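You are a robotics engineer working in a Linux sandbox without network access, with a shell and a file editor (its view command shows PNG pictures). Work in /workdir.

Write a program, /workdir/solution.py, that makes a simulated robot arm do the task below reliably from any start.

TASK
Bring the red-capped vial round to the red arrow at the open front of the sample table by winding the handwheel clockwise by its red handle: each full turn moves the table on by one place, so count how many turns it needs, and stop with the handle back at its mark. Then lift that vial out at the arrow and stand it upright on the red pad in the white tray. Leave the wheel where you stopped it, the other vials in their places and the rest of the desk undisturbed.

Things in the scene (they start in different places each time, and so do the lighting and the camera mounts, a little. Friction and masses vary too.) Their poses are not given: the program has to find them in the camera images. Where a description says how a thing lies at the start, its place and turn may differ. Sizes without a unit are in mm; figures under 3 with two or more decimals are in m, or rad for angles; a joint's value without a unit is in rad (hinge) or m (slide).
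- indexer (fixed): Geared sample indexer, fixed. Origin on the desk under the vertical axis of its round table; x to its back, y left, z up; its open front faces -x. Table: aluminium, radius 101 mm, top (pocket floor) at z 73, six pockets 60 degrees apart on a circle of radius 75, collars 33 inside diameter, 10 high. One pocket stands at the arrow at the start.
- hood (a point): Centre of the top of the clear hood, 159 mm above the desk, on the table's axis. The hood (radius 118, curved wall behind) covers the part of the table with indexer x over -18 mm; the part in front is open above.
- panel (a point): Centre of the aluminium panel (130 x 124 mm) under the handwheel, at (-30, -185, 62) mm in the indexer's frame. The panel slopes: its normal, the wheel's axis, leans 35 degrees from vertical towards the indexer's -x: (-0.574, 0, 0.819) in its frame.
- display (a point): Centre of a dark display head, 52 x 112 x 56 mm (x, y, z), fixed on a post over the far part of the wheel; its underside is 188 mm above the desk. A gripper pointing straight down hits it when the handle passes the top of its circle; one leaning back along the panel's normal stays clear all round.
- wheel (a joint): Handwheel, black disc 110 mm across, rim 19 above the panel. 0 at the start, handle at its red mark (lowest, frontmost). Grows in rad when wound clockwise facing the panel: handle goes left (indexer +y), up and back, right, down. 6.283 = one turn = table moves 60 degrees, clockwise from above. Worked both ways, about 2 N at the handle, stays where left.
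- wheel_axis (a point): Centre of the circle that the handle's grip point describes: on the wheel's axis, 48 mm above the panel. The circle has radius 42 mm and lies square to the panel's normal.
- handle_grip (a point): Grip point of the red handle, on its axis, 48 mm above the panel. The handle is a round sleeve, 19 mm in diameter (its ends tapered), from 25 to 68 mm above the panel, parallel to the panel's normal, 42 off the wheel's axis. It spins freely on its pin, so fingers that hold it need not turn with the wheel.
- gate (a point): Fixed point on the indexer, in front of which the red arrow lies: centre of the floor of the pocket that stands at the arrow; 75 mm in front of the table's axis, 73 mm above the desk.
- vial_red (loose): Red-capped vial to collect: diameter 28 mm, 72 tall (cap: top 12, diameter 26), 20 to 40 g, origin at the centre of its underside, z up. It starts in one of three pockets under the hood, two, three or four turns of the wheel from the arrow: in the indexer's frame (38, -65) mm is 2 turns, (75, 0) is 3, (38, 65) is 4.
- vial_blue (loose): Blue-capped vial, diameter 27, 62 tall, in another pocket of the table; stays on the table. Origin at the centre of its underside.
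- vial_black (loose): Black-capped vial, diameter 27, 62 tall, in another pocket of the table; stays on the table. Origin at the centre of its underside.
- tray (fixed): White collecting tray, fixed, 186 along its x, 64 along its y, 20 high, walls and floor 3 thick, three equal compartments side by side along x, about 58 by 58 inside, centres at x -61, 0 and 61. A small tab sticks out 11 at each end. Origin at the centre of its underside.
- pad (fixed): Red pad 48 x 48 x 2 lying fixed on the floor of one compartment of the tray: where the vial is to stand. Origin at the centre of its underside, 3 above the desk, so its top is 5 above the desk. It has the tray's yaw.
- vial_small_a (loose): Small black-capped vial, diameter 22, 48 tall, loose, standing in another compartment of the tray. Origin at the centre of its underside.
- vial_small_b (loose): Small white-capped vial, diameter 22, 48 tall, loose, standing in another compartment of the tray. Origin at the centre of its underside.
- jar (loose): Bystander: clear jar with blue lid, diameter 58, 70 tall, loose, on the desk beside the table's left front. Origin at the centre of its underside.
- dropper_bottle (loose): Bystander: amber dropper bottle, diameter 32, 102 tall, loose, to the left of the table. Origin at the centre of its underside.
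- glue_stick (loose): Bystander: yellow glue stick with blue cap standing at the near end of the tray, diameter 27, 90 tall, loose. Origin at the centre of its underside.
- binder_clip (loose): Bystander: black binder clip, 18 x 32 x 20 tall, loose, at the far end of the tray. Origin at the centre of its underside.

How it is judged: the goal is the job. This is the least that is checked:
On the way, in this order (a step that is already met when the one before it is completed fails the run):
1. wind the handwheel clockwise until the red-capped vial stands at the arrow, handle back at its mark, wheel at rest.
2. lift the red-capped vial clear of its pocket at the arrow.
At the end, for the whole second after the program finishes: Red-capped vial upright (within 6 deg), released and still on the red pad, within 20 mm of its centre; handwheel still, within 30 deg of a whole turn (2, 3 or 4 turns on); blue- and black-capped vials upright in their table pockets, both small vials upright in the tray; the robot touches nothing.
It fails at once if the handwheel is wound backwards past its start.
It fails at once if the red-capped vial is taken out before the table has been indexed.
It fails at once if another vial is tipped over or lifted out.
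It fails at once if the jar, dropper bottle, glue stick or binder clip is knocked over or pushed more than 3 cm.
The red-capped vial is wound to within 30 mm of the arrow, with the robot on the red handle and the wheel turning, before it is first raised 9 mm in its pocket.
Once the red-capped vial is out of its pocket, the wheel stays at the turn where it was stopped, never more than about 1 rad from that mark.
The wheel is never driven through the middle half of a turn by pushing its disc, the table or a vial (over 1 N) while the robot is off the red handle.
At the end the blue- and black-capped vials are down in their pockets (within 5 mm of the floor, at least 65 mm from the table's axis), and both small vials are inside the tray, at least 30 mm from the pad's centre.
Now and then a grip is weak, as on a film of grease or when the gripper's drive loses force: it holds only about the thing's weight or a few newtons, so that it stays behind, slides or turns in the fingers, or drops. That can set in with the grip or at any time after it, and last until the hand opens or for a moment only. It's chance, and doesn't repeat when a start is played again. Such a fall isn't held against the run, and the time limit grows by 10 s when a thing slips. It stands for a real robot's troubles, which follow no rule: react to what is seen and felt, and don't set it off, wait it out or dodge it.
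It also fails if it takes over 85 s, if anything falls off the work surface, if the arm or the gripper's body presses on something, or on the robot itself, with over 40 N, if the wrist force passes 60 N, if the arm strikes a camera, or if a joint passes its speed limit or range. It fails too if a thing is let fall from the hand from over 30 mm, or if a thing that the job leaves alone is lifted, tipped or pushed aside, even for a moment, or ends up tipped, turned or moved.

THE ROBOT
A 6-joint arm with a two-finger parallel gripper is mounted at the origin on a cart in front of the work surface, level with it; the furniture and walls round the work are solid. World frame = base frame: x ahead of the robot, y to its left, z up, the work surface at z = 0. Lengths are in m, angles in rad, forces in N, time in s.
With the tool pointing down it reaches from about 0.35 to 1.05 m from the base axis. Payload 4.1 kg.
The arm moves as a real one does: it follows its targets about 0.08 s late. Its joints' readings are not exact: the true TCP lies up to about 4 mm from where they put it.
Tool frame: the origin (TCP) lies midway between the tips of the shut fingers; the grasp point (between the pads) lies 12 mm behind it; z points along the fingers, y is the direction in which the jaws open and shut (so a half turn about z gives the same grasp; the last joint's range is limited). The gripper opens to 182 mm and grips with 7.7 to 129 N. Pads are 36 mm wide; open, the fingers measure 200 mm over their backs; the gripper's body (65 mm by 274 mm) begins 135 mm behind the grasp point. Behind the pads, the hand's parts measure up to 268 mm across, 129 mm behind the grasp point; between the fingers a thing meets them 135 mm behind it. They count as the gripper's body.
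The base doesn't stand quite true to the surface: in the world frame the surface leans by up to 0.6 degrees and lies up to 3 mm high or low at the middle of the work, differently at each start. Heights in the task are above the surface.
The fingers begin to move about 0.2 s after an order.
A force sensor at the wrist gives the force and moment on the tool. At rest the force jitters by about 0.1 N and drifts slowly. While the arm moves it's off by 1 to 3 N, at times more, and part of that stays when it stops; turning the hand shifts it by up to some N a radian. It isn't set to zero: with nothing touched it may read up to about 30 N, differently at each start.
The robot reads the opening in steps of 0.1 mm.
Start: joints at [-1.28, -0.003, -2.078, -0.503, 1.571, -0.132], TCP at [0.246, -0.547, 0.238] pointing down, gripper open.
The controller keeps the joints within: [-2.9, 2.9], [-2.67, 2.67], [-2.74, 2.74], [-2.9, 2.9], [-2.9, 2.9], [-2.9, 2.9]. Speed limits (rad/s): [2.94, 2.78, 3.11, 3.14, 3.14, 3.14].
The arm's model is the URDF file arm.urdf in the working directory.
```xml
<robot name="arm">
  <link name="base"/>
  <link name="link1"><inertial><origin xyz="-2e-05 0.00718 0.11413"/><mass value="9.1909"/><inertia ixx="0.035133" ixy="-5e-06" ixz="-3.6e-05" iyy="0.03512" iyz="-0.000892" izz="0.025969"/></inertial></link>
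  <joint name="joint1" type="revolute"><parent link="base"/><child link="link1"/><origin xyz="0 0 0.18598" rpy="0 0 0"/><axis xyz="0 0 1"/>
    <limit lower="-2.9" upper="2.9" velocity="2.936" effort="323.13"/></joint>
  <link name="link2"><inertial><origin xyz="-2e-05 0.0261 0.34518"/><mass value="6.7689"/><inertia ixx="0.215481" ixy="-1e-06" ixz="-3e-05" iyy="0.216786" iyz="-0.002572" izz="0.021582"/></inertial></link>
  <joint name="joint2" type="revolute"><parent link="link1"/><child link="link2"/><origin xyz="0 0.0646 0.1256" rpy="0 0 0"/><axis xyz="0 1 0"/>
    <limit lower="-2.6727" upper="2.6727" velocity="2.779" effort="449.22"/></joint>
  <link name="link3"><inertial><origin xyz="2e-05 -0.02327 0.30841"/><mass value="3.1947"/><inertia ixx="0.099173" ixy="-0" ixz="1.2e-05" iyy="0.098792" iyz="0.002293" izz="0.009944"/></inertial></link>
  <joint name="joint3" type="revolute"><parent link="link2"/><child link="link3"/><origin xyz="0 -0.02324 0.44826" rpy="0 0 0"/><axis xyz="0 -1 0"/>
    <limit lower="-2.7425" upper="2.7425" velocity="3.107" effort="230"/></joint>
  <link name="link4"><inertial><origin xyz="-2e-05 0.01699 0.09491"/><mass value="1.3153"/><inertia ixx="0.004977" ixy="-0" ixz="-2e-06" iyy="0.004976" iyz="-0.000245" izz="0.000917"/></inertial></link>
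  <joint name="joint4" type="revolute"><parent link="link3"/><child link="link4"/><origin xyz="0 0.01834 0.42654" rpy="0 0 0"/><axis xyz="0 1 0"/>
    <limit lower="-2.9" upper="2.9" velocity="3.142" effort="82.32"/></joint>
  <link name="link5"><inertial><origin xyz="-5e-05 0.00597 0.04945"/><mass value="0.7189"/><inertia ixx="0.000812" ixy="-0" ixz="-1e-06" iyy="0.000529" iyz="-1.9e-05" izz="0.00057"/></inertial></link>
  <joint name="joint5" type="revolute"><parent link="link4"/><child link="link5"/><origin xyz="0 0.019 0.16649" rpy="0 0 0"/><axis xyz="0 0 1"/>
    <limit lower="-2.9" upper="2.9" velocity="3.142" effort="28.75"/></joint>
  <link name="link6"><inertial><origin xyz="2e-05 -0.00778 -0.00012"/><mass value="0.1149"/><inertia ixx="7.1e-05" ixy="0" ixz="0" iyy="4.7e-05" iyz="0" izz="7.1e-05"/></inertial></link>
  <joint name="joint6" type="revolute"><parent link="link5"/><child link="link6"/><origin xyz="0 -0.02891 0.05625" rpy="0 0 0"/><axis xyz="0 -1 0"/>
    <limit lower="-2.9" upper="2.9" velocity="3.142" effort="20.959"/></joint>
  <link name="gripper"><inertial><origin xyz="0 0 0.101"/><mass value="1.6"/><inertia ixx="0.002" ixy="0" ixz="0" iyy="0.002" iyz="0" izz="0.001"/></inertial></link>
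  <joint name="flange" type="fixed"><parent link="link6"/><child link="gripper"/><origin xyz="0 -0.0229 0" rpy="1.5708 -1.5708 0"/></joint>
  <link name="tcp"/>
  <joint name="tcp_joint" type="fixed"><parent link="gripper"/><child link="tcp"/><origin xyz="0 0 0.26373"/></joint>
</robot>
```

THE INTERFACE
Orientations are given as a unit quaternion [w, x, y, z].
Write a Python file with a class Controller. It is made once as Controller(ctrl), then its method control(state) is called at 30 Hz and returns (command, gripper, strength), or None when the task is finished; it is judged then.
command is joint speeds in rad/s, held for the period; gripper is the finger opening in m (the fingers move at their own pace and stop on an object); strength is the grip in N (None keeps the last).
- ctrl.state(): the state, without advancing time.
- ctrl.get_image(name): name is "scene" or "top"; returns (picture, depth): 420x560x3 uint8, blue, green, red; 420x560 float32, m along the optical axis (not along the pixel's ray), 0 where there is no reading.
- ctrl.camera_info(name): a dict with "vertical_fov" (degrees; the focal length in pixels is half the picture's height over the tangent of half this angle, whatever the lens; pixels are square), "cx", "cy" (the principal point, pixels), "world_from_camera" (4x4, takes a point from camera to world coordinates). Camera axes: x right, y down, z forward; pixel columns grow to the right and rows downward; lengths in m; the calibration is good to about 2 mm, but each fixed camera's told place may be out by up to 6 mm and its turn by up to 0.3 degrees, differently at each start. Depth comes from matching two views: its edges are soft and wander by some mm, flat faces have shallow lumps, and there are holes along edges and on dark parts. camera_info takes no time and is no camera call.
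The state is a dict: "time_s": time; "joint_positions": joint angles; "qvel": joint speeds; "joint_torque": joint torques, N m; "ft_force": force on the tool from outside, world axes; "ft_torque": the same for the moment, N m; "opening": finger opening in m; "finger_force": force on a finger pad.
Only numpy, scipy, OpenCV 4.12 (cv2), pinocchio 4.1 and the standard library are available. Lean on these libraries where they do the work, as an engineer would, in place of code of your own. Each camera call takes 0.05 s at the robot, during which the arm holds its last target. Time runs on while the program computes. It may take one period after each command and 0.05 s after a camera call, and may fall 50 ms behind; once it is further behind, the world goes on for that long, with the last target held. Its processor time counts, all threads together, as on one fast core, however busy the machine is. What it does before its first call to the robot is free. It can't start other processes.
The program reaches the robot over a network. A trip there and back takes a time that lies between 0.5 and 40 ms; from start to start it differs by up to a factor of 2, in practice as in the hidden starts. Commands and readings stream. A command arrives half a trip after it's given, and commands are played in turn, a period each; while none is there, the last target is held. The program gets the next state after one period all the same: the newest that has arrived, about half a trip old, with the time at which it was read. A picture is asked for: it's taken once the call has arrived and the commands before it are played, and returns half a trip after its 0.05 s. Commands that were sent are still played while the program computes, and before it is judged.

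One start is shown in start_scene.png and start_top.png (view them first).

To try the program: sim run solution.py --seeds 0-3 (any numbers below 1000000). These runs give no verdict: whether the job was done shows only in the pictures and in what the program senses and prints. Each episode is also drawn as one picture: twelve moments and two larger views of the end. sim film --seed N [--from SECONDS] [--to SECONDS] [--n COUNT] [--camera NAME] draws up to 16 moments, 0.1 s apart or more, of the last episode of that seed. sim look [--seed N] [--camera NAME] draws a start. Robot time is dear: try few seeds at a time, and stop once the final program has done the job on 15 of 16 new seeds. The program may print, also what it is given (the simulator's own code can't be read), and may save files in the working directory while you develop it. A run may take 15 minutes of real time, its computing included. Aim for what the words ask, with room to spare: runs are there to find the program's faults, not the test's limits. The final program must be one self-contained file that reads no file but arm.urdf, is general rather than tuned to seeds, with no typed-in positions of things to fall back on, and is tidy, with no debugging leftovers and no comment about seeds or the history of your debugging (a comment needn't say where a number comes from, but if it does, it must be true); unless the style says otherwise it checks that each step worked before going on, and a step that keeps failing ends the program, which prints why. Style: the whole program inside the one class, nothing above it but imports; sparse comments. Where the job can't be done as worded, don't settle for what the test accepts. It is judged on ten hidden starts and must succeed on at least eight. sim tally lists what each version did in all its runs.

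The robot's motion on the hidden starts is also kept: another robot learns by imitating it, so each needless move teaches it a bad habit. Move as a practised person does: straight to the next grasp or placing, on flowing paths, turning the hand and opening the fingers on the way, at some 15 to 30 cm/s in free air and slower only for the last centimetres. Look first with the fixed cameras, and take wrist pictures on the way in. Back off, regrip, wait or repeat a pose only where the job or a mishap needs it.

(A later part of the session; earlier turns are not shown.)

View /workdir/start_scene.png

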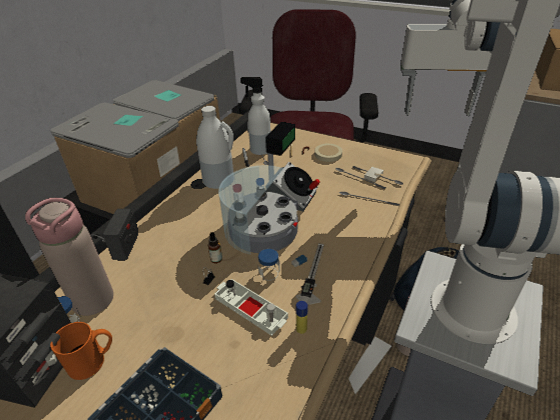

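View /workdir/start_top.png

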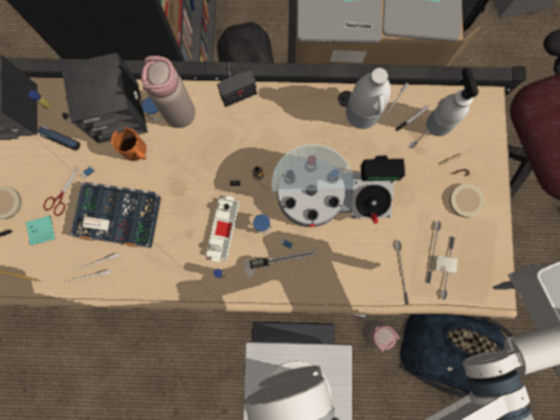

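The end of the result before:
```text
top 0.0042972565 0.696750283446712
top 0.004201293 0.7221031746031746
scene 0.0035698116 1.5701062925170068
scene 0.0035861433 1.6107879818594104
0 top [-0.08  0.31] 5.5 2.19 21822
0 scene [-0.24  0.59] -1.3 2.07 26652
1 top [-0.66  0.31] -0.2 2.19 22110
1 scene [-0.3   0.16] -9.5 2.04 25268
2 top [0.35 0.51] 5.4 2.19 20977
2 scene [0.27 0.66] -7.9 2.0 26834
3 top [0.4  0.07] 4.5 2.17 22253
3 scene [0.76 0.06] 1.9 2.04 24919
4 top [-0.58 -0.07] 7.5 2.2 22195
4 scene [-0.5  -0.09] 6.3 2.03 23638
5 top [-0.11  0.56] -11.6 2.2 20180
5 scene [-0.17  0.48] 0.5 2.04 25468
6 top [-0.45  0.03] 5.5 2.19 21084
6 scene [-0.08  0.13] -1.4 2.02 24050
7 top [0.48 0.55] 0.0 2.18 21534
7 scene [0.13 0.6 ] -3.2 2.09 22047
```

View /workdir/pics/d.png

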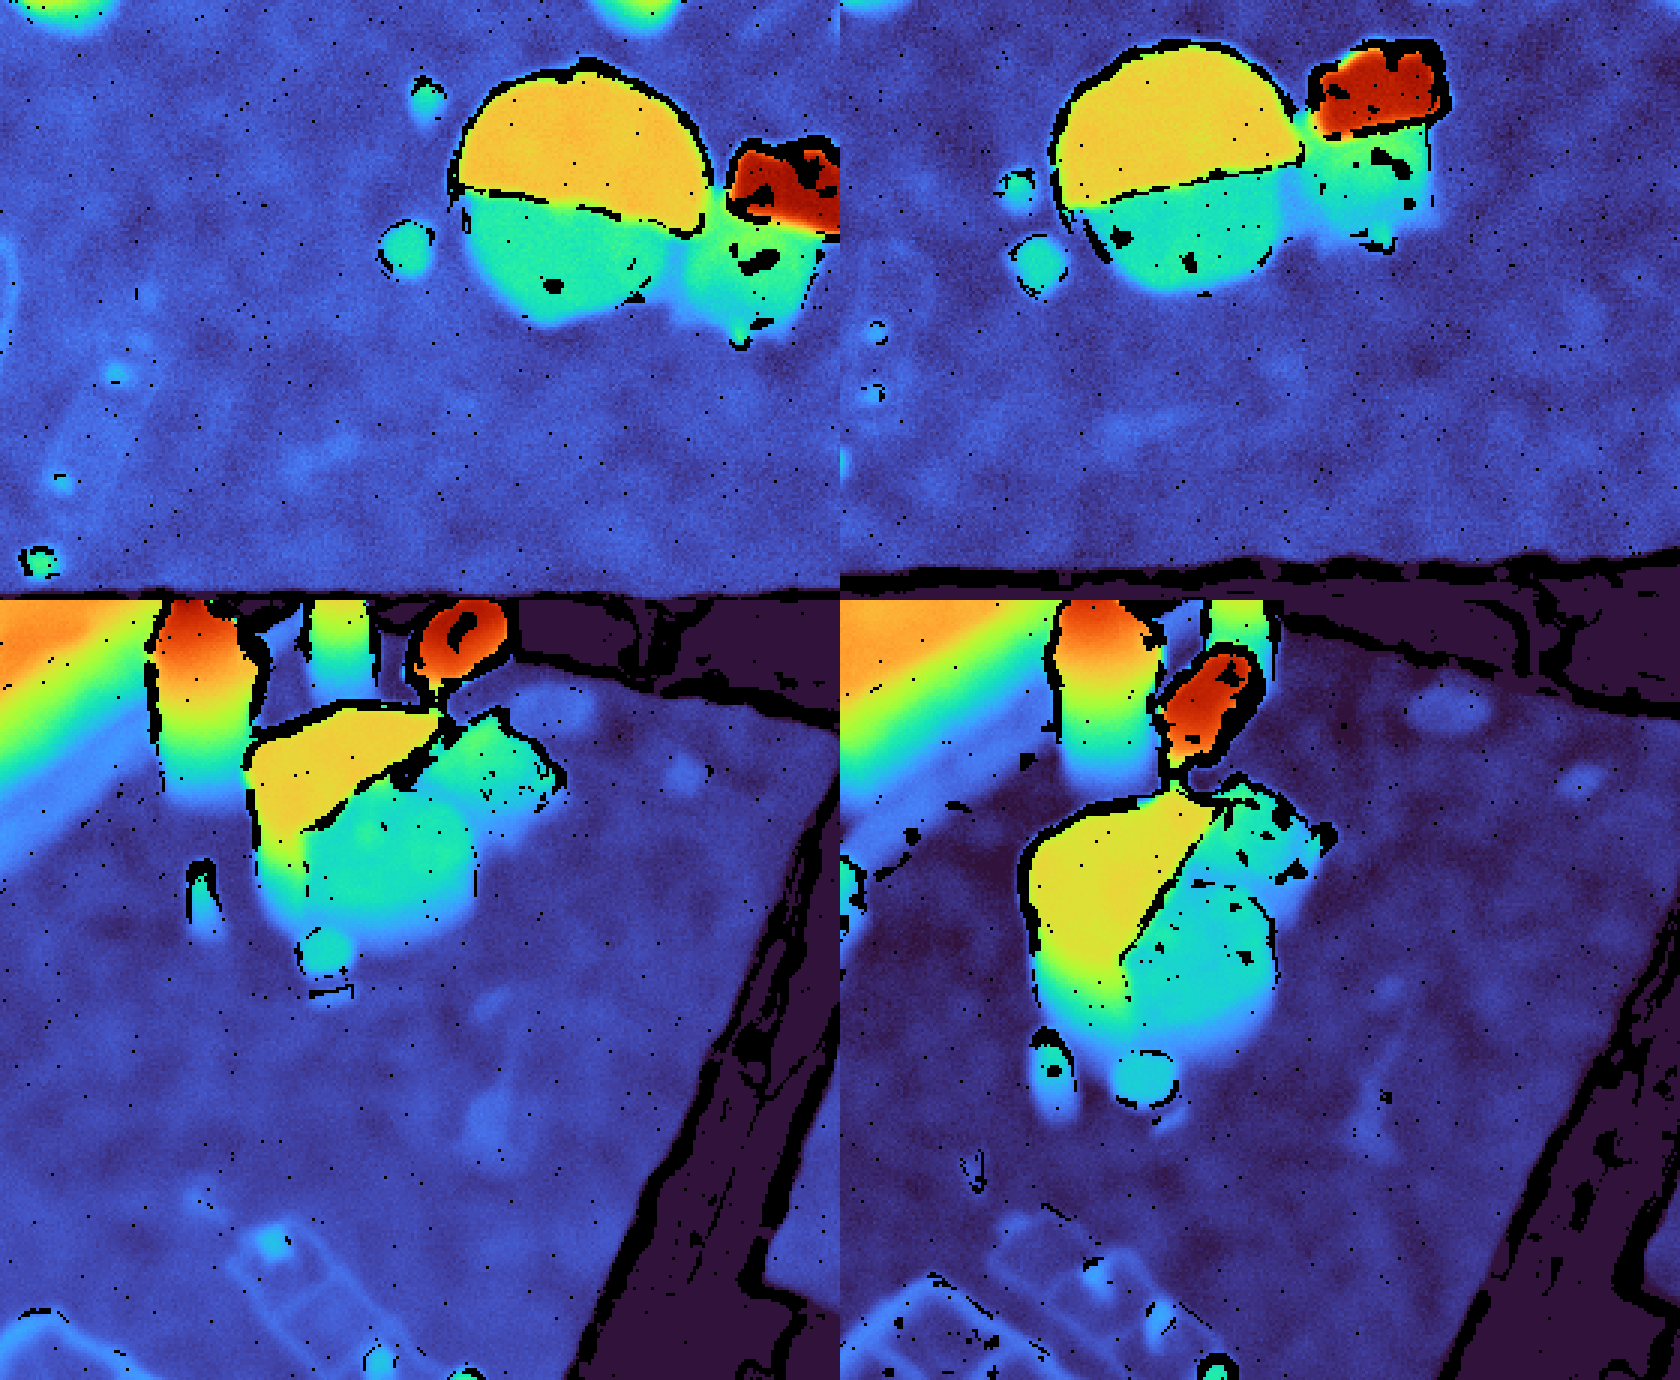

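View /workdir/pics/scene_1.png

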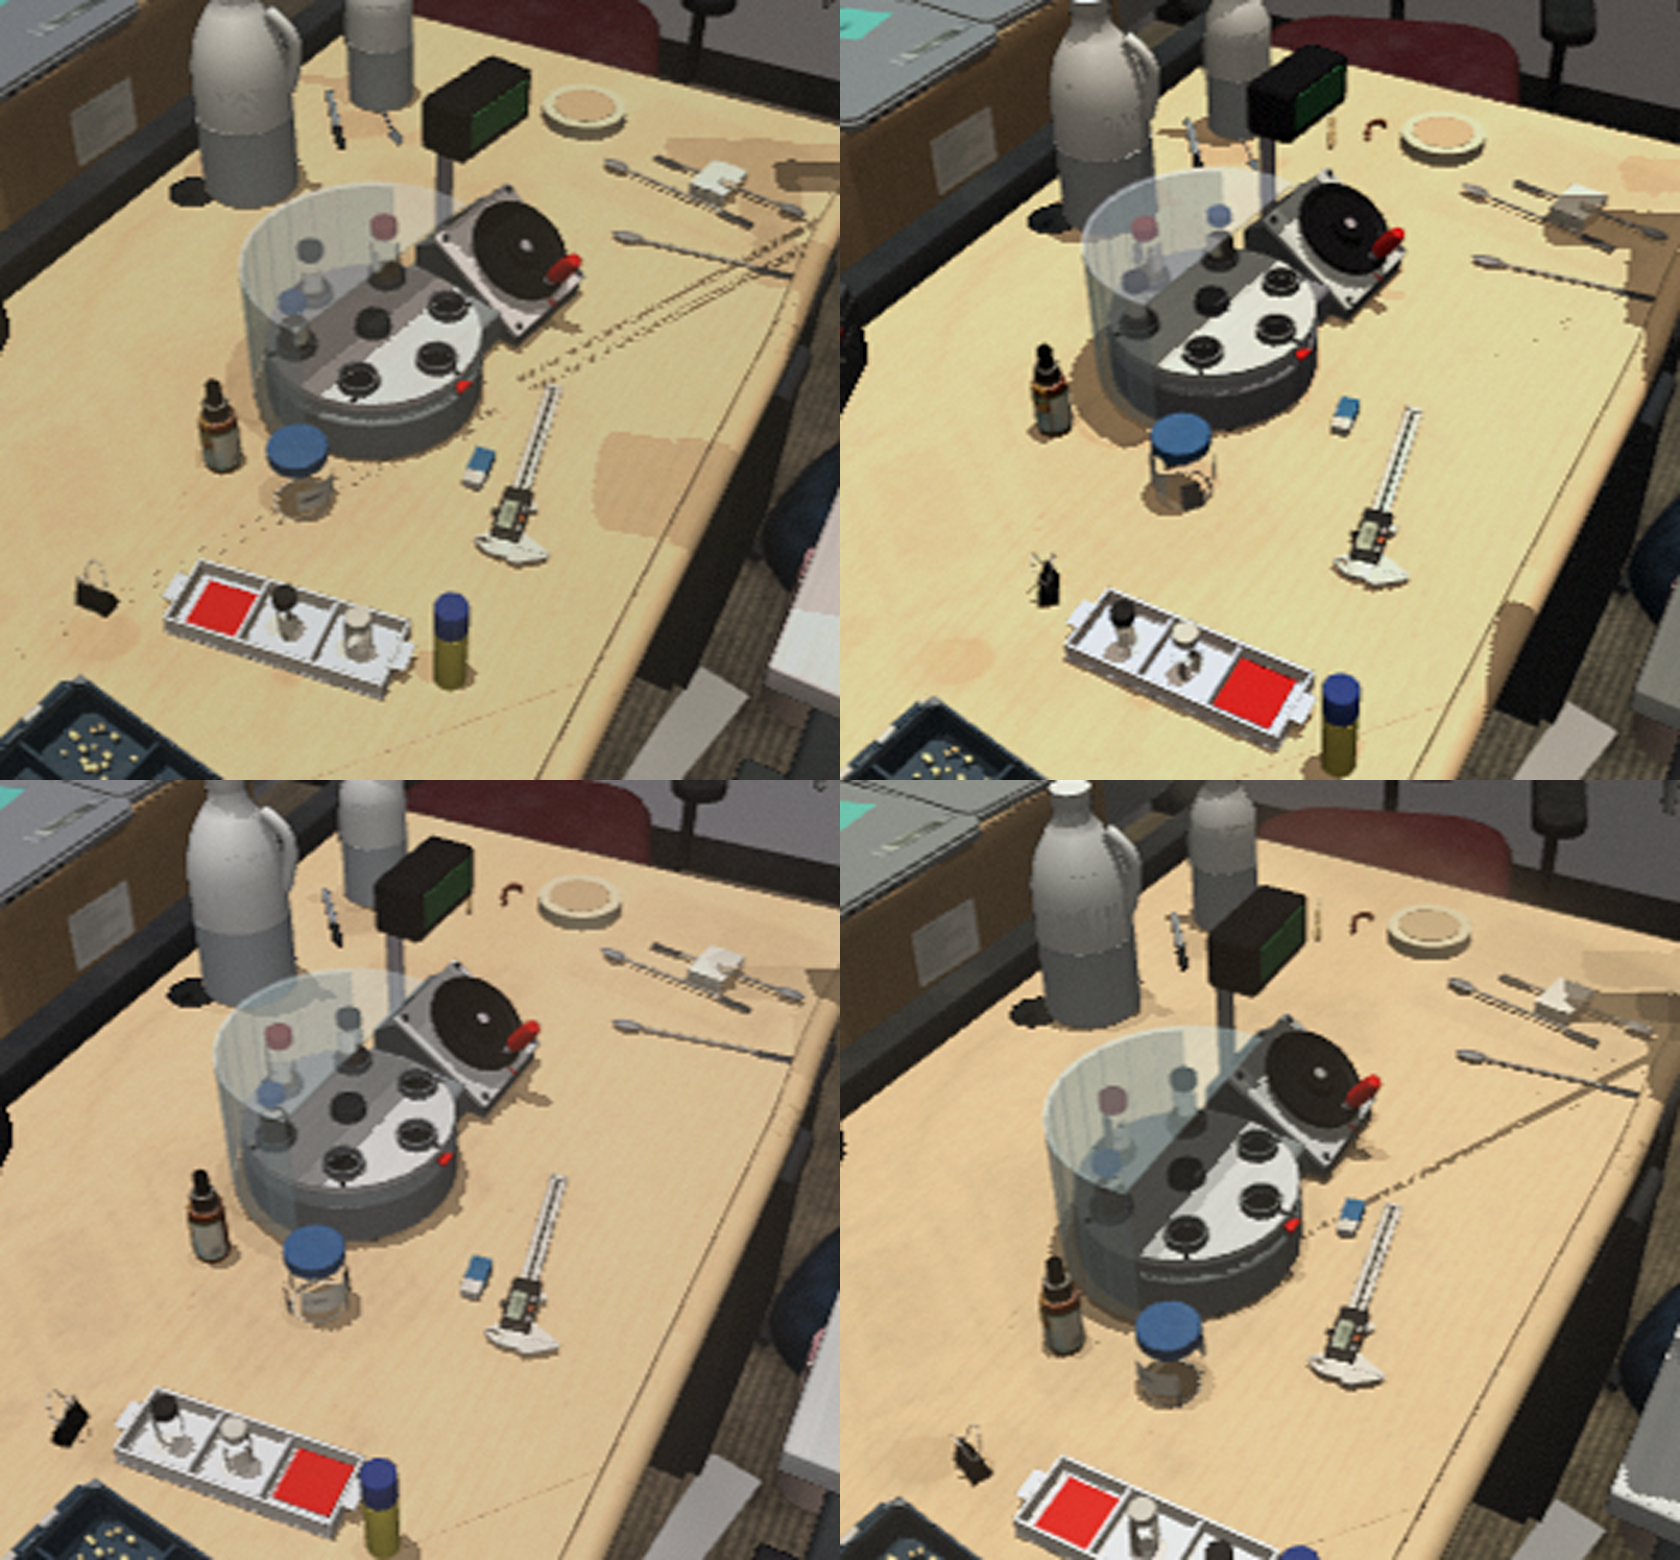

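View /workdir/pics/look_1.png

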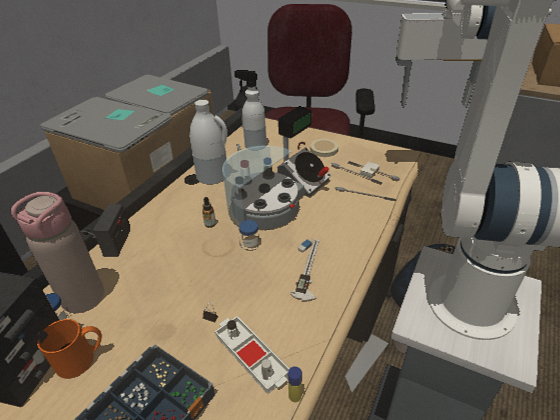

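```bash
cd /workdir; cat > dev/p1.py <<'E'
import pickle,numpy as np,cv2
np.set_printoptions(precision=1,suppress=True,linewidth=200)
def rays(info,u,v):
    f=210/np.tan(np.radians(info['vertical_fov']/2));T=info['world_from_camera']
    return np.stack([(u-info['cx'])/f,(v-info['cy'])/f,np.ones_like(u,float)],-1)@T[:3,:3].T
def proj(info,P):
    T=np.linalg.inv(info['world_from_camera']);p=P@T[:3,:3].T+T[:3,3]
    f=210/np.tan(np.radians(info['vertical_fov']/2))
    return np.stack([p[...,0]/p[...,2]*f+info['cx'],p[...,1]/p[...,2]*f+info['cy']],-1)
tiles=[]
for k in range(8):
  d=pickle.load(open('data/s%d.pkl'%k,'rb'))
  for cam in ('top','scene'):
    info=d[cam+'_info'];im,D=d[cam][0];o=info['world_from_camera'][:3,3]
    v,u=np.mgrid[:420,:560];P=o+rays(info,u,v)*D[...,None]
    m=(D>0)&(abs(P[...,2])<.025)&(P[...,0]>.3)&(P[...,0]<.75)&(abs(P[...,1])<.5);Q=P[m];w=np.ones(len(Q),bool)
    for t in (.01,.006,.005,.005):
        A=np.c_[Q[:,:2],np.ones(len(Q))];c=np.linalg.lstsq(A[w],Q[w,2],rcond=None)[0];w=abs(Q[:,2]-A@c)<t
    H=P[...,2]-P[...,:2]@c[:2]-c[2]
    def at(uv,h):
        r=rays(info,np.array(uv[0]),np.array(uv[1]));n=np.r_[-c[:2],1];return o+r*(c[2]+h-n@o)/(n@r)
    f=im.astype(np.float32);red=f[...,2]-1.7*f[...,:2].max(-1)
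    n,lab,st,ce=cv2.connectedComponentsWithStats((red>12).astype(np.uint8))
    print(k,cam,'hood',np.median(H[(D>0)&(abs(H-.159)<.01)&(abs(P[...,0]-.55)<.15)&(abs(P[...,1])<.2)])*1e3)
    for i in range(1,n):
        p=at(ce[i],.078)
        if .25<p[0]<.8 and -.45<p[1]<.45 and st[i,4]>2: print('    ',st[i,4],ce[i],p*1e3,'h',np.median(H[lab==i])*1e3,f[lab==i].mean(0))
    if k<4:
        gx,gy=np.meshgrid(np.linspace(.72,.32,401),np.linspace(.15,-.35,501),indexing='ij')
        G=np.stack([gx,gy,gx*c[0]+gy*c[1]+c[2]+.078],-1);uv=proj(info,G).astype(np.float32)
        tiles.append(cv2.remap(im,uv[...,0],uv[...,1],cv2.INTER_CUBIC))
cv2.imwrite('pics/o.png',np.vstack([np.hstack(tiles[0::2]),np.hstack(tiles[1::2])]))
E
python3 dev/p1.py
python3 - <<'E'
import pinocchio as pin,numpy as np
m=pin.buildModelFromUrdf('/workdir/arm.urdf');d=m.createData()
q=np.array([-1.28,-.003,-2.078,-.503,1.571,-.132]);pin.framesForwardKinematics(m,d,q)
print(d.oMf[m.getFrameId('tcp')]);[print(i,d.oMi[i].translation) for i in range(1,7)]
E
```

View /workdir/pics/o.png

```text
0 top hood 157.3194150114269
     13 [332. 215.] [524.1 -90.2  83. ] h 57.97134345368235 [ 54.4  58.8 154.8]
     58 [395.3 221.4] [ 505.9 -274.5   82. ] h 68.80069492749233 [ 32.4  36.1 127.4]
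     213 [183.7 254.4] [408.  339.   85.5] h 8.564764952662618 [ 57.9  62.8 192.7]
0 scene hood 158.40942324922037
     61 [323.2 171.3] [ 495.3 -276.3   73.9] h 84.45540393672661 [ 29.2  35.4 113.9]
     13 [291.8 205.5] [509.  -75.5  75.9] h 56.074277641939325 [ 35.1  41.4 139.3]
     395 [250.9 353.1] [375.9 389.6  81.3] h 5.200285583770621 [ 41.3  49.8 175.2]
1 top hood 157.46020941117604
     57 [330.1 188.9] [ 564.  -103.4   76.5] h 71.00578729362104 [ 31.   36.1 124.5]
     192 [169.7 203.6] [528.7 364.7  79.4] h 0.4389672529453307 [ 49.2  55.8 187.1]
     18 [269.5 207.6] [511.8  74.9  78. ] h 30.70137537960957 [ 47.2  53.4 142.8]
1 scene hood 157.86525264726572
     3 [316. 145.] [ 648.4 -382.3   66.5] h 0.22432066780278798 [19.7 29.3 68. ]
     74 [299.4 191.8] [ 571.4 -111.8   67.7] h 79.21183054542908 [ 17.6  20.9 119.2]
     3 [296.  203.7] [553.1 -56.3  68. ] h 25.155571551312967 [25.7 29.  84.3]
     16 [283.9 236. ] [515.9  81.1  68.6] h 56.45011471154372 [ 25.6  29.9 161.2]
     15 [210.5 270.9] [609.1 277.3  68.7] h 54.36454744429447 [ 7.2 17.1 45.9]
     340 [209.8 328. ] [511.4 409.5  69.6] h 4.173299213581785 [ 31.6  37.7 197.9]
2 top hood 156.94955781751736
     170 [188.6 181.8] [615.  319.8  87. ] h 8.516249217467053 [ 57.7  62.9 187. ]
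     13 [310.  212.2] [512.6 -39.7  83.2] h 42.44499824334127 [ 50.6  55.7 154.5]
     51 [372.6 214. ] [ 501.6 -224.7   81.5] h 63.66917219274469 [ 29.5  33.6 115.9]
2 scene hood 157.8507191991597
     65 [323.2 182.4] [ 493.6 -217.9   67.6] h 72.87062745740738 [ 16.1  18.3 110.4]
     16 [291.1 218.2] [499.7 -18.1  69.9] h 49.69794785823928 [ 21.6  23.6 139.1]
     10 [205.2 224.5] [691.7 120.6  72.3] h 50.69474693133468 [ 4.6 16.4 49.7]
     247 [175.6 306.9] [580.7 377.   74.8] h 3.4557774809299113 [ 23.2  26.1 154.1]
3 top hood 158.68251315151377
     56 [339.3 214.2] [ 502.1 -125.5   82.3] h 65.57159929459638 [ 31.8  35.4 116.7]
     16 [277.  213.5] [506.7  57.9  82.6] h 16.187376008431286 [ 65.3  70.2 172. ]
     195 [191.6 233.3] [451.3 309.   82.5] h 4.109935165671946 [ 56.3  60.8 185.8]
3 scene hood 158.30781510255986
     71 [311.1 197.8] [ 503.  -114.2   79.8] h 75.89308522669948 [14.  15.7 92.7]
     19 [277.5 237.5] [501.9  83.3  80. ] h 55.6164514148165 [ 22.9  25.3 135.4]
     13 [190.8 246.8] [673.9 227.2  82.5] h 54.0187104446771 [ 4.2 13.7 40.9]
     337 [238.1 330.4] [429.  372.2  79.3] h 3.6597052753649626 [ 25.9  28.9 172.2]
4 top hood 156.75988462900335
     195 [186.  215.4] [534.7 312.2  84.7] h 5.417243255756557 [ 55.1  59.4 179.5]
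     59 [339.4 237.7] [ 455.6 -128.9   86.1] h 68.35088095520247 [ 31.5  35.8 123.6]
     11 [276.1 235.2] [468.7  53.1  85.7] h 61.47504313260355 [ 59.3  66.9 155.6]
4 scene hood 158.74835527859017
     63 [327.5 198.8] [ 459.5 -128.6   84.8] h 76.5814646931999 [ 29.6  37.6 117. ]
     16 [293.8 238.4] [467.6  70.5  84.5] h 54.686375904369534 [ 35.7  42.8 159.6]
     256 [213.5 312.4] [512.3 368.2  83.6] h 1.9023878018610387 [ 37.3  44.2 198.3]
5 top hood 159.59146273024356
     48 [359.  209.9] [ 527.  -192.3   64. ] h 1477.329614331785 [ 29.5  33.7 119.3]
     13 [297.  212.2] [523.6  -5.8  66. ] h 50.44467524139489 [ 52.8  58.5 139.5]
     195 [196.5 256.6] [396.2 294.9  69.6] h 3.2607548179981243 [ 54.1  59.  176.9]
5 scene hood 158.99421887565737
     4 [319.5 150.2] [ 645.6 -409.1   74.5] h -1.6763897310714446 [13.  20.  59.8]
     66 [322.  190.4] [ 530.8 -187.2   76.8] h 72.6929194560433 [ 12.8  14.4 101. ]
     16 [293.8 227.4] [522.3  12.   78.5] h 57.91495408267539 [ 29.1  31.5 165.5]
     12 [211.8 239.6] [690.6 162.8  79.3] h 56.21264222575458 [ 3.2 13.3 40.8]
     3 [319.7 289.7] [361.4 183.1  80.5] h 17.383301361207895 [ 51.3  89.  171.7]
     386 [277.6 340.5] [377.4 351.7  81.9] h 4.985773171808867 [ 33.6  38.1 210.8]
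6 top hood 158.77465360541854
     38 [344.  212.1] [ 514.6 -149.7   83.3] h 72.85792874762409 [ 42.9  50.9 122.8]
     7 [281.3 213.6] [505.9  36.1  83.4] h 45.88170955846707 [ 58.6  65.7 137. ]
     174 [179.1 228.9] [453.1 336.9  84. ] h 1.7585013706103836 [ 56.   62.8 157.4]
6 scene hood 158.92472798184838
     63 [313.8 194.7] [ 522.  -151.6   76.3] h 79.08434564109088 [ 33.8  42.1 131. ]
     17 [288.  235.9] [507.7  50.1  76.7] h 54.17263817231975 [ 37.8  43.2 152.5]
     370 [244.1 343.6] [437.  392.3  77.6] h 8.752163720821637 [ 41.4  48.4 203.9]
7 top hood 158.24625330271058
     57 [324.5 216.3] [ 494.6 -104.7   77. ] h 63.17847137477883 [ 27.4  31.2 110.4]
     212 [164.2 223.2] [480.1 358.9  81.4] h 1.7017554897817768 [ 51.3  55.3 165.9]
     14 [261.5 226. ] [468.4  78.9  78.5] h 56.30408364796031 [ 51.8  56.9 136.7]
7 scene hood 159.53877935046526
     71 [313.9 213.1] [ 485.2 -103.    73.7] h 76.56130719479629 [ 30.6  38.8 123.8]
     19 [290.3 257.8] [455.3  94.6  75.7] h 828.1074800787603 [ 35.7  42.2 164.7]
     364 [218.6 353.8] [447.6 412.2  79. ] h 4.593773530445886 [ 46.4  54.9 225.2]
  R =
    0.410309    -0.911947 -0.000146639
   -0.911946    -0.410308   0.00121304
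  -0.0011664 -0.000363994    -0.999999
  p =  0.245904 -0.546934  0.237964

1 [0.      0.      0.18598]
2 [0.06188782 0.0185218  0.31158   ]
3 [0.03923797 0.01314686 0.75983798]
4 [ 0.16388497 -0.33937647  0.55377209]
5 [ 0.22982245 -0.49342883  0.55357169]
6 [ 0.24594583 -0.54728216  0.524594  ]
```

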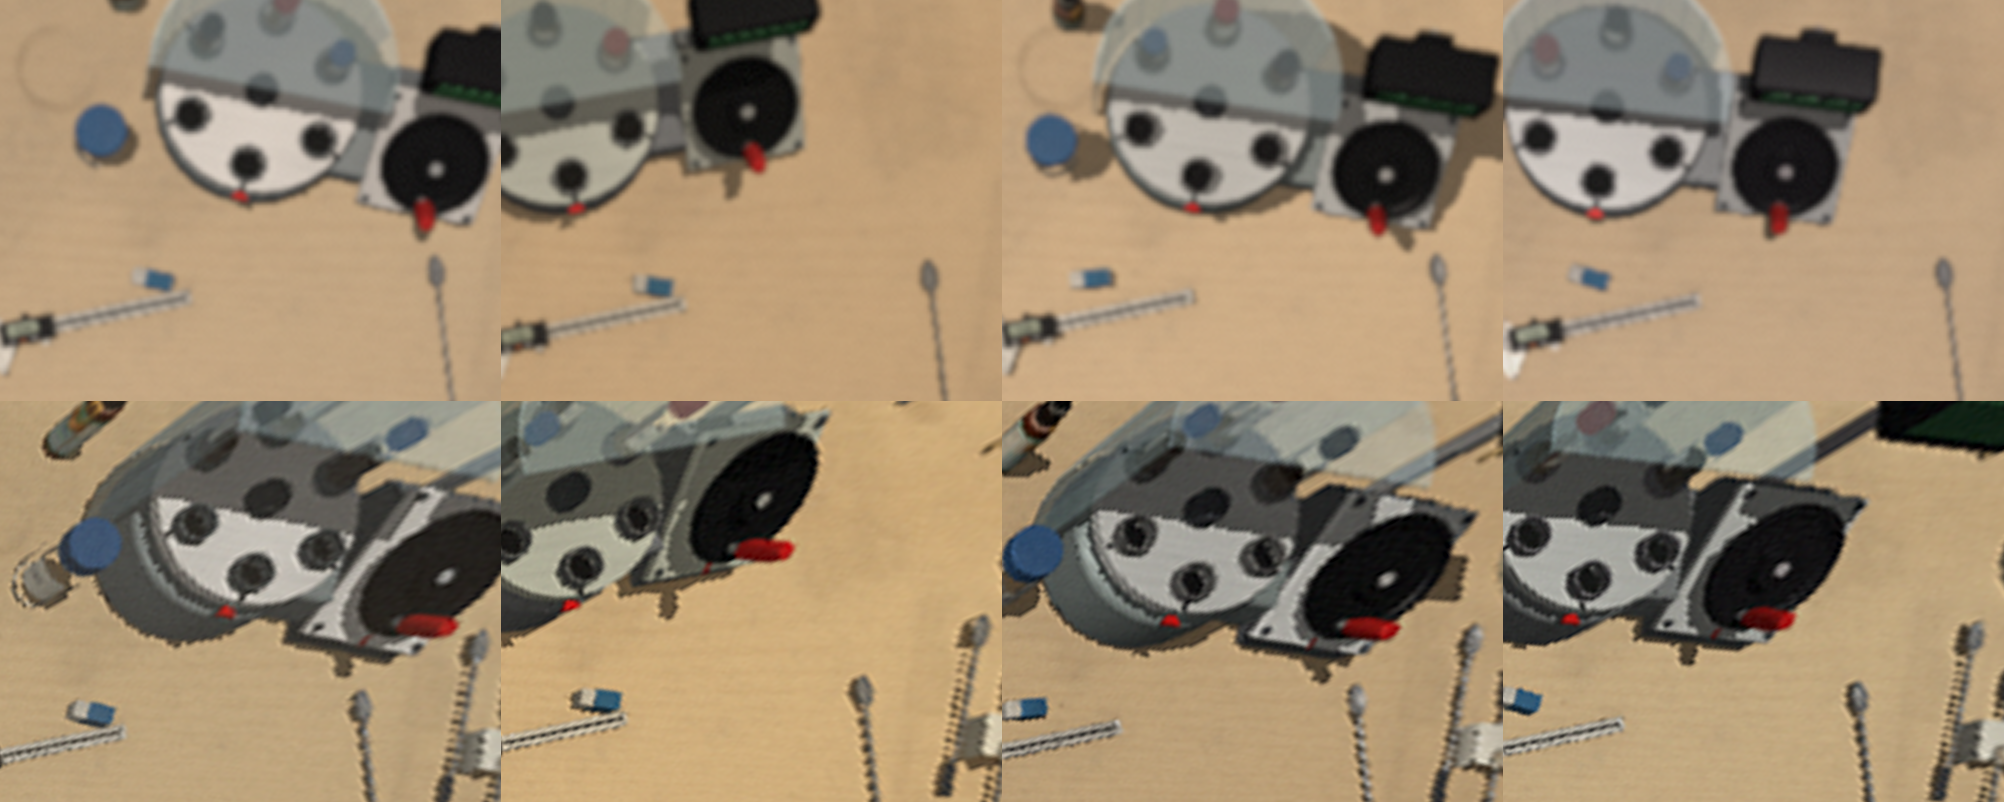

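```bash
cd /workdir; cat > dev/p2.py <<'E'
exec(open('dev/p1.py').read().split('tiles=[]')[0])
from scipy.optimize import least_squares
n=np.array([-.574,0,.819]);dn=np.array([-.819,0,-.574]);PAN=np.array([-.03,-.185,.062])
HAN=PAN+.0465*n+.042*dn
def Rz(a):return np.array([[np.cos(a),-np.sin(a),0],[np.sin(a),np.cos(a),0],[0,0,1]])
obs=[];init=[];views=[]
for k in range(8):
  d=pickle.load(open('data/s%d.pkl'%k,'rb'))
  for cam in ('top','scene'):
    info=d[cam+'_info'];im,D=d[cam][0];o=info['world_from_camera'][:3,3]
    v,u=np.mgrid[:420,:560];P=o+rays(info,u,v)*D[...,None]
    m=(D>0)&(abs(P[...,2])<.025)&(P[...,0]>.3)&(P[...,0]<.75)&(abs(P[...,1])<.5);Q=P[m];w=np.ones(len(Q),bool)
    for t in (.01,.006,.005,.005):
        A=np.c_[Q[:,:2],np.ones(len(Q))];c=np.linalg.lstsq(A[w],Q[w,2],rcond=None)[0];w=abs(Q[:,2]-A@c)<t
    nz=np.r_[-c[:2],1];nz/=np.linalg.norm(nz);ex=np.cross([0,1,0],nz);ex/=np.linalg.norm(ex);W=np.eye(4);W[:3,:3]=np.c_[ex,np.cross(nz,ex),nz];W[2,3]=c[2]
    info=dict(info,world_from_camera=np.linalg.inv(W)@info['world_from_camera']);o=info['world_from_camera'][:3,3]
    P=o+rays(info,u,v)*D[...,None]
    def at(uv,h):
        r=rays(info,np.array(uv[0]),np.array(uv[1]));return o+r*(h-o[2])/r[2]
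    f=im.astype(np.float32);red=f[...,2]-1.7*f[...,:2].max(-1)
    N,lab,st,ce=cv2.connectedComponentsWithStats((red>12).astype(np.uint8))
    c_=[i for i in range(1,N) if st[i,4]>5 and .4<at(ce[i],.07)[0]<.6 and -.3<at(ce[i],.07)[1]<.12]
    c_.sort(key=lambda i:st[i,4]);ar,ha=ce[c_[0]],ce[c_[-1]]
    a,h=at(ar,.062),at(ha,HAN[2]);A0=np.array([-.108,0,.062])
    yaw=np.arctan2(*(a-h)[1::-1])-np.arctan2(*(A0-HAN)[1::-1]);p=h-Rz(yaw)@HAN
    g=f.mean(-1)
    def spot(X,rad,sign):
        uv=proj(info,p+Rz(yaw)@X)
        for _ in range(5):
            m=(u-uv[0])**2+(v-uv[1])**2<rad**2;x=sign*g[m];t=(x.max()+np.percentile(x,10))/2
            w=np.clip((x-t)/(x.max()-t),0,.4);uv=np.array([w@u[m],w@v[m]])/w.sum()
        return uv
    F=dict(arrow=ar,handle=ha,hub=spot(PAN+.025*n,5,1))
    for nm,X in dict(p0=(-.075,0,.079),p1=(-.0375,.065,.079),p2=(-.0375,-.065,.079)).items():
        if cam=='top' or nm=='p0':F[nm]=spot(np.array(X),9,-1)
    obs.append((info,F));init+= [p[0],p[1],yaw]
    L=(P-p)@Rz(yaw);m=(D>0)&(L[...,2]>.225)&(abs(L[...,1]+.185)<.09)&(abs(L[...,0])<.15)
    print(k,cam,p*1e3,np.degrees(yaw).round(2),'display x',np.percentile(L[m][:,0],[2,98])*1e3,np.percentile(L[m][:,1],[2,98])*1e3)
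def res(x,pr=False):
    M=dict(arrow=np.array([x[0],0,x[1]]),handle=HAN,hub=PAN+x[2]*n,p0=np.array((-.075,0,x[3])),p1=np.array((-.0375,.065,x[3])),p2=np.array((-.0375,-.065,x[3])))
    r=[];R={}
    for i,(info,F) in enumerate(obs):
        px,py,yaw=x[4+3*i:7+3*i]
        for nm in F:
            e=proj(info,np.r_[px,py,0]+Rz(yaw)@M[nm])-F[nm];r+=list(e);R.setdefault((i%2,nm),[]).append(e)
    if pr:
        for k in R:print(k,np.mean(R[k],0).round(2).tolist(),np.std(R[k],0).round(2).tolist())
    return np.array(r)
s=least_squares(res,[-.108,.062,.025,.079]+init,x_scale=.01);print(s.x[:4]*1e3);res(s.x,1)
x=s.x[4:].reshape(8,2,3);print((x[:,0]-x[:,1])*[1e3,1e3,57.3])
E
python3 dev/p2.py
```

```text
0 top [ 632.4 -111.7    0. ] -11.57 display x [-6.2 43.9] [-230.8 -131.9]
0 scene [ 623.2 -116.1   -0. ] -11.85 display x [-4.2 47.3] [-228.9 -124.4]
1 top [619.3  95.3  -0. ] 10.53 display x [-11.7  38.9] [-228.9 -140.8]
1 scene [630.7  83.7  -0. ] 9.76 display x [-0.1 46.6] [-244.9 -123.6]
2 top [622.  -56.5  -0. ] -9.26 display x [-5.4 38.2] [-237.4 -134.1]
2 scene [615.1 -52.1  -0. ] -9.43 display x [-3.6 43.3] [-244.9 -133.2]
3 top [616.6  46.4  -0. ] -7.25 display x [-3.3 40.2] [-228.8 -136.1]
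3 scene [618.5  55.7  -0. ] -7.14 display x [-8.1 47.6] [-231.8 -130.7]
4 top [576.3  37.5  -0. ] -9.82 display x [-5.8 40.5] [-238.3 -134. ]
4 scene [580.8  35.7  -0. ] -9.74 display x [-10.2  43.3] [-223.2 -122.5]
5 top [633.6 -15.3  -0. ] -4.86 display x [-8.8 42.5] [-234.  -141.4]
5 scene [638.7 -12.9  -0. ] -5.04 display x [-9.1 45.1] [-229.7 -124.9]
6 top [615.5  29.8  -0. ] -3.14 display x [-5.3 47.4] [-229.6 -132.4]
6 scene [623.5  26.1  -0. ] -2.98 display x [-6.8 38. ] [-229.6 -125.2]
7 top [578.6  84.5  -0. ] 2.44 display x [-2.5 41.8] [-235.4 -136.2]
7 scene [571.6  83.2  -0. ] 1.82 display x [-6.  47.5] [-231.9 -126.8]
[-104.9   61.5   26.9   76.8]
(0, 'arrow') [-0.06, -0.16] [0.17, 0.13]
(0, 'handle') [0.2, 0.35] [0.21, 0.19]
(0, 'hub') [0.08, -0.15] [0.23, 0.14]
(0, 'p0') [-0.01, -0.15] [0.11, 0.16]
(0, 'p1') [-0.1, 0.22] [0.2, 0.14]
(0, 'p2') [-0.11, -0.12] [0.13, 0.25]
(1, 'arrow') [0.16, 0.02] [0.14, 0.17]
(1, 'handle') [0.02, 0.1] [0.14, 0.13]
(1, 'hub') [-0.01, -0.13] [0.1, 0.07]
(1, 'p0') [-0.17, -0.01] [0.16, 0.2]
[[ 10.3   1.1  -0.5]
 [ -9.4  10.   -0.1]
 [  7.1  -6.4  -0.5]
 [ -1.7 -10.   -0.2]
 [ -5.   -0.9  -0.4]
 [ -3.8  -2.9  -0.5]
 [ -7.6   1.8  -0.2]
 [  7.5  -0.3   0.3]]
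```

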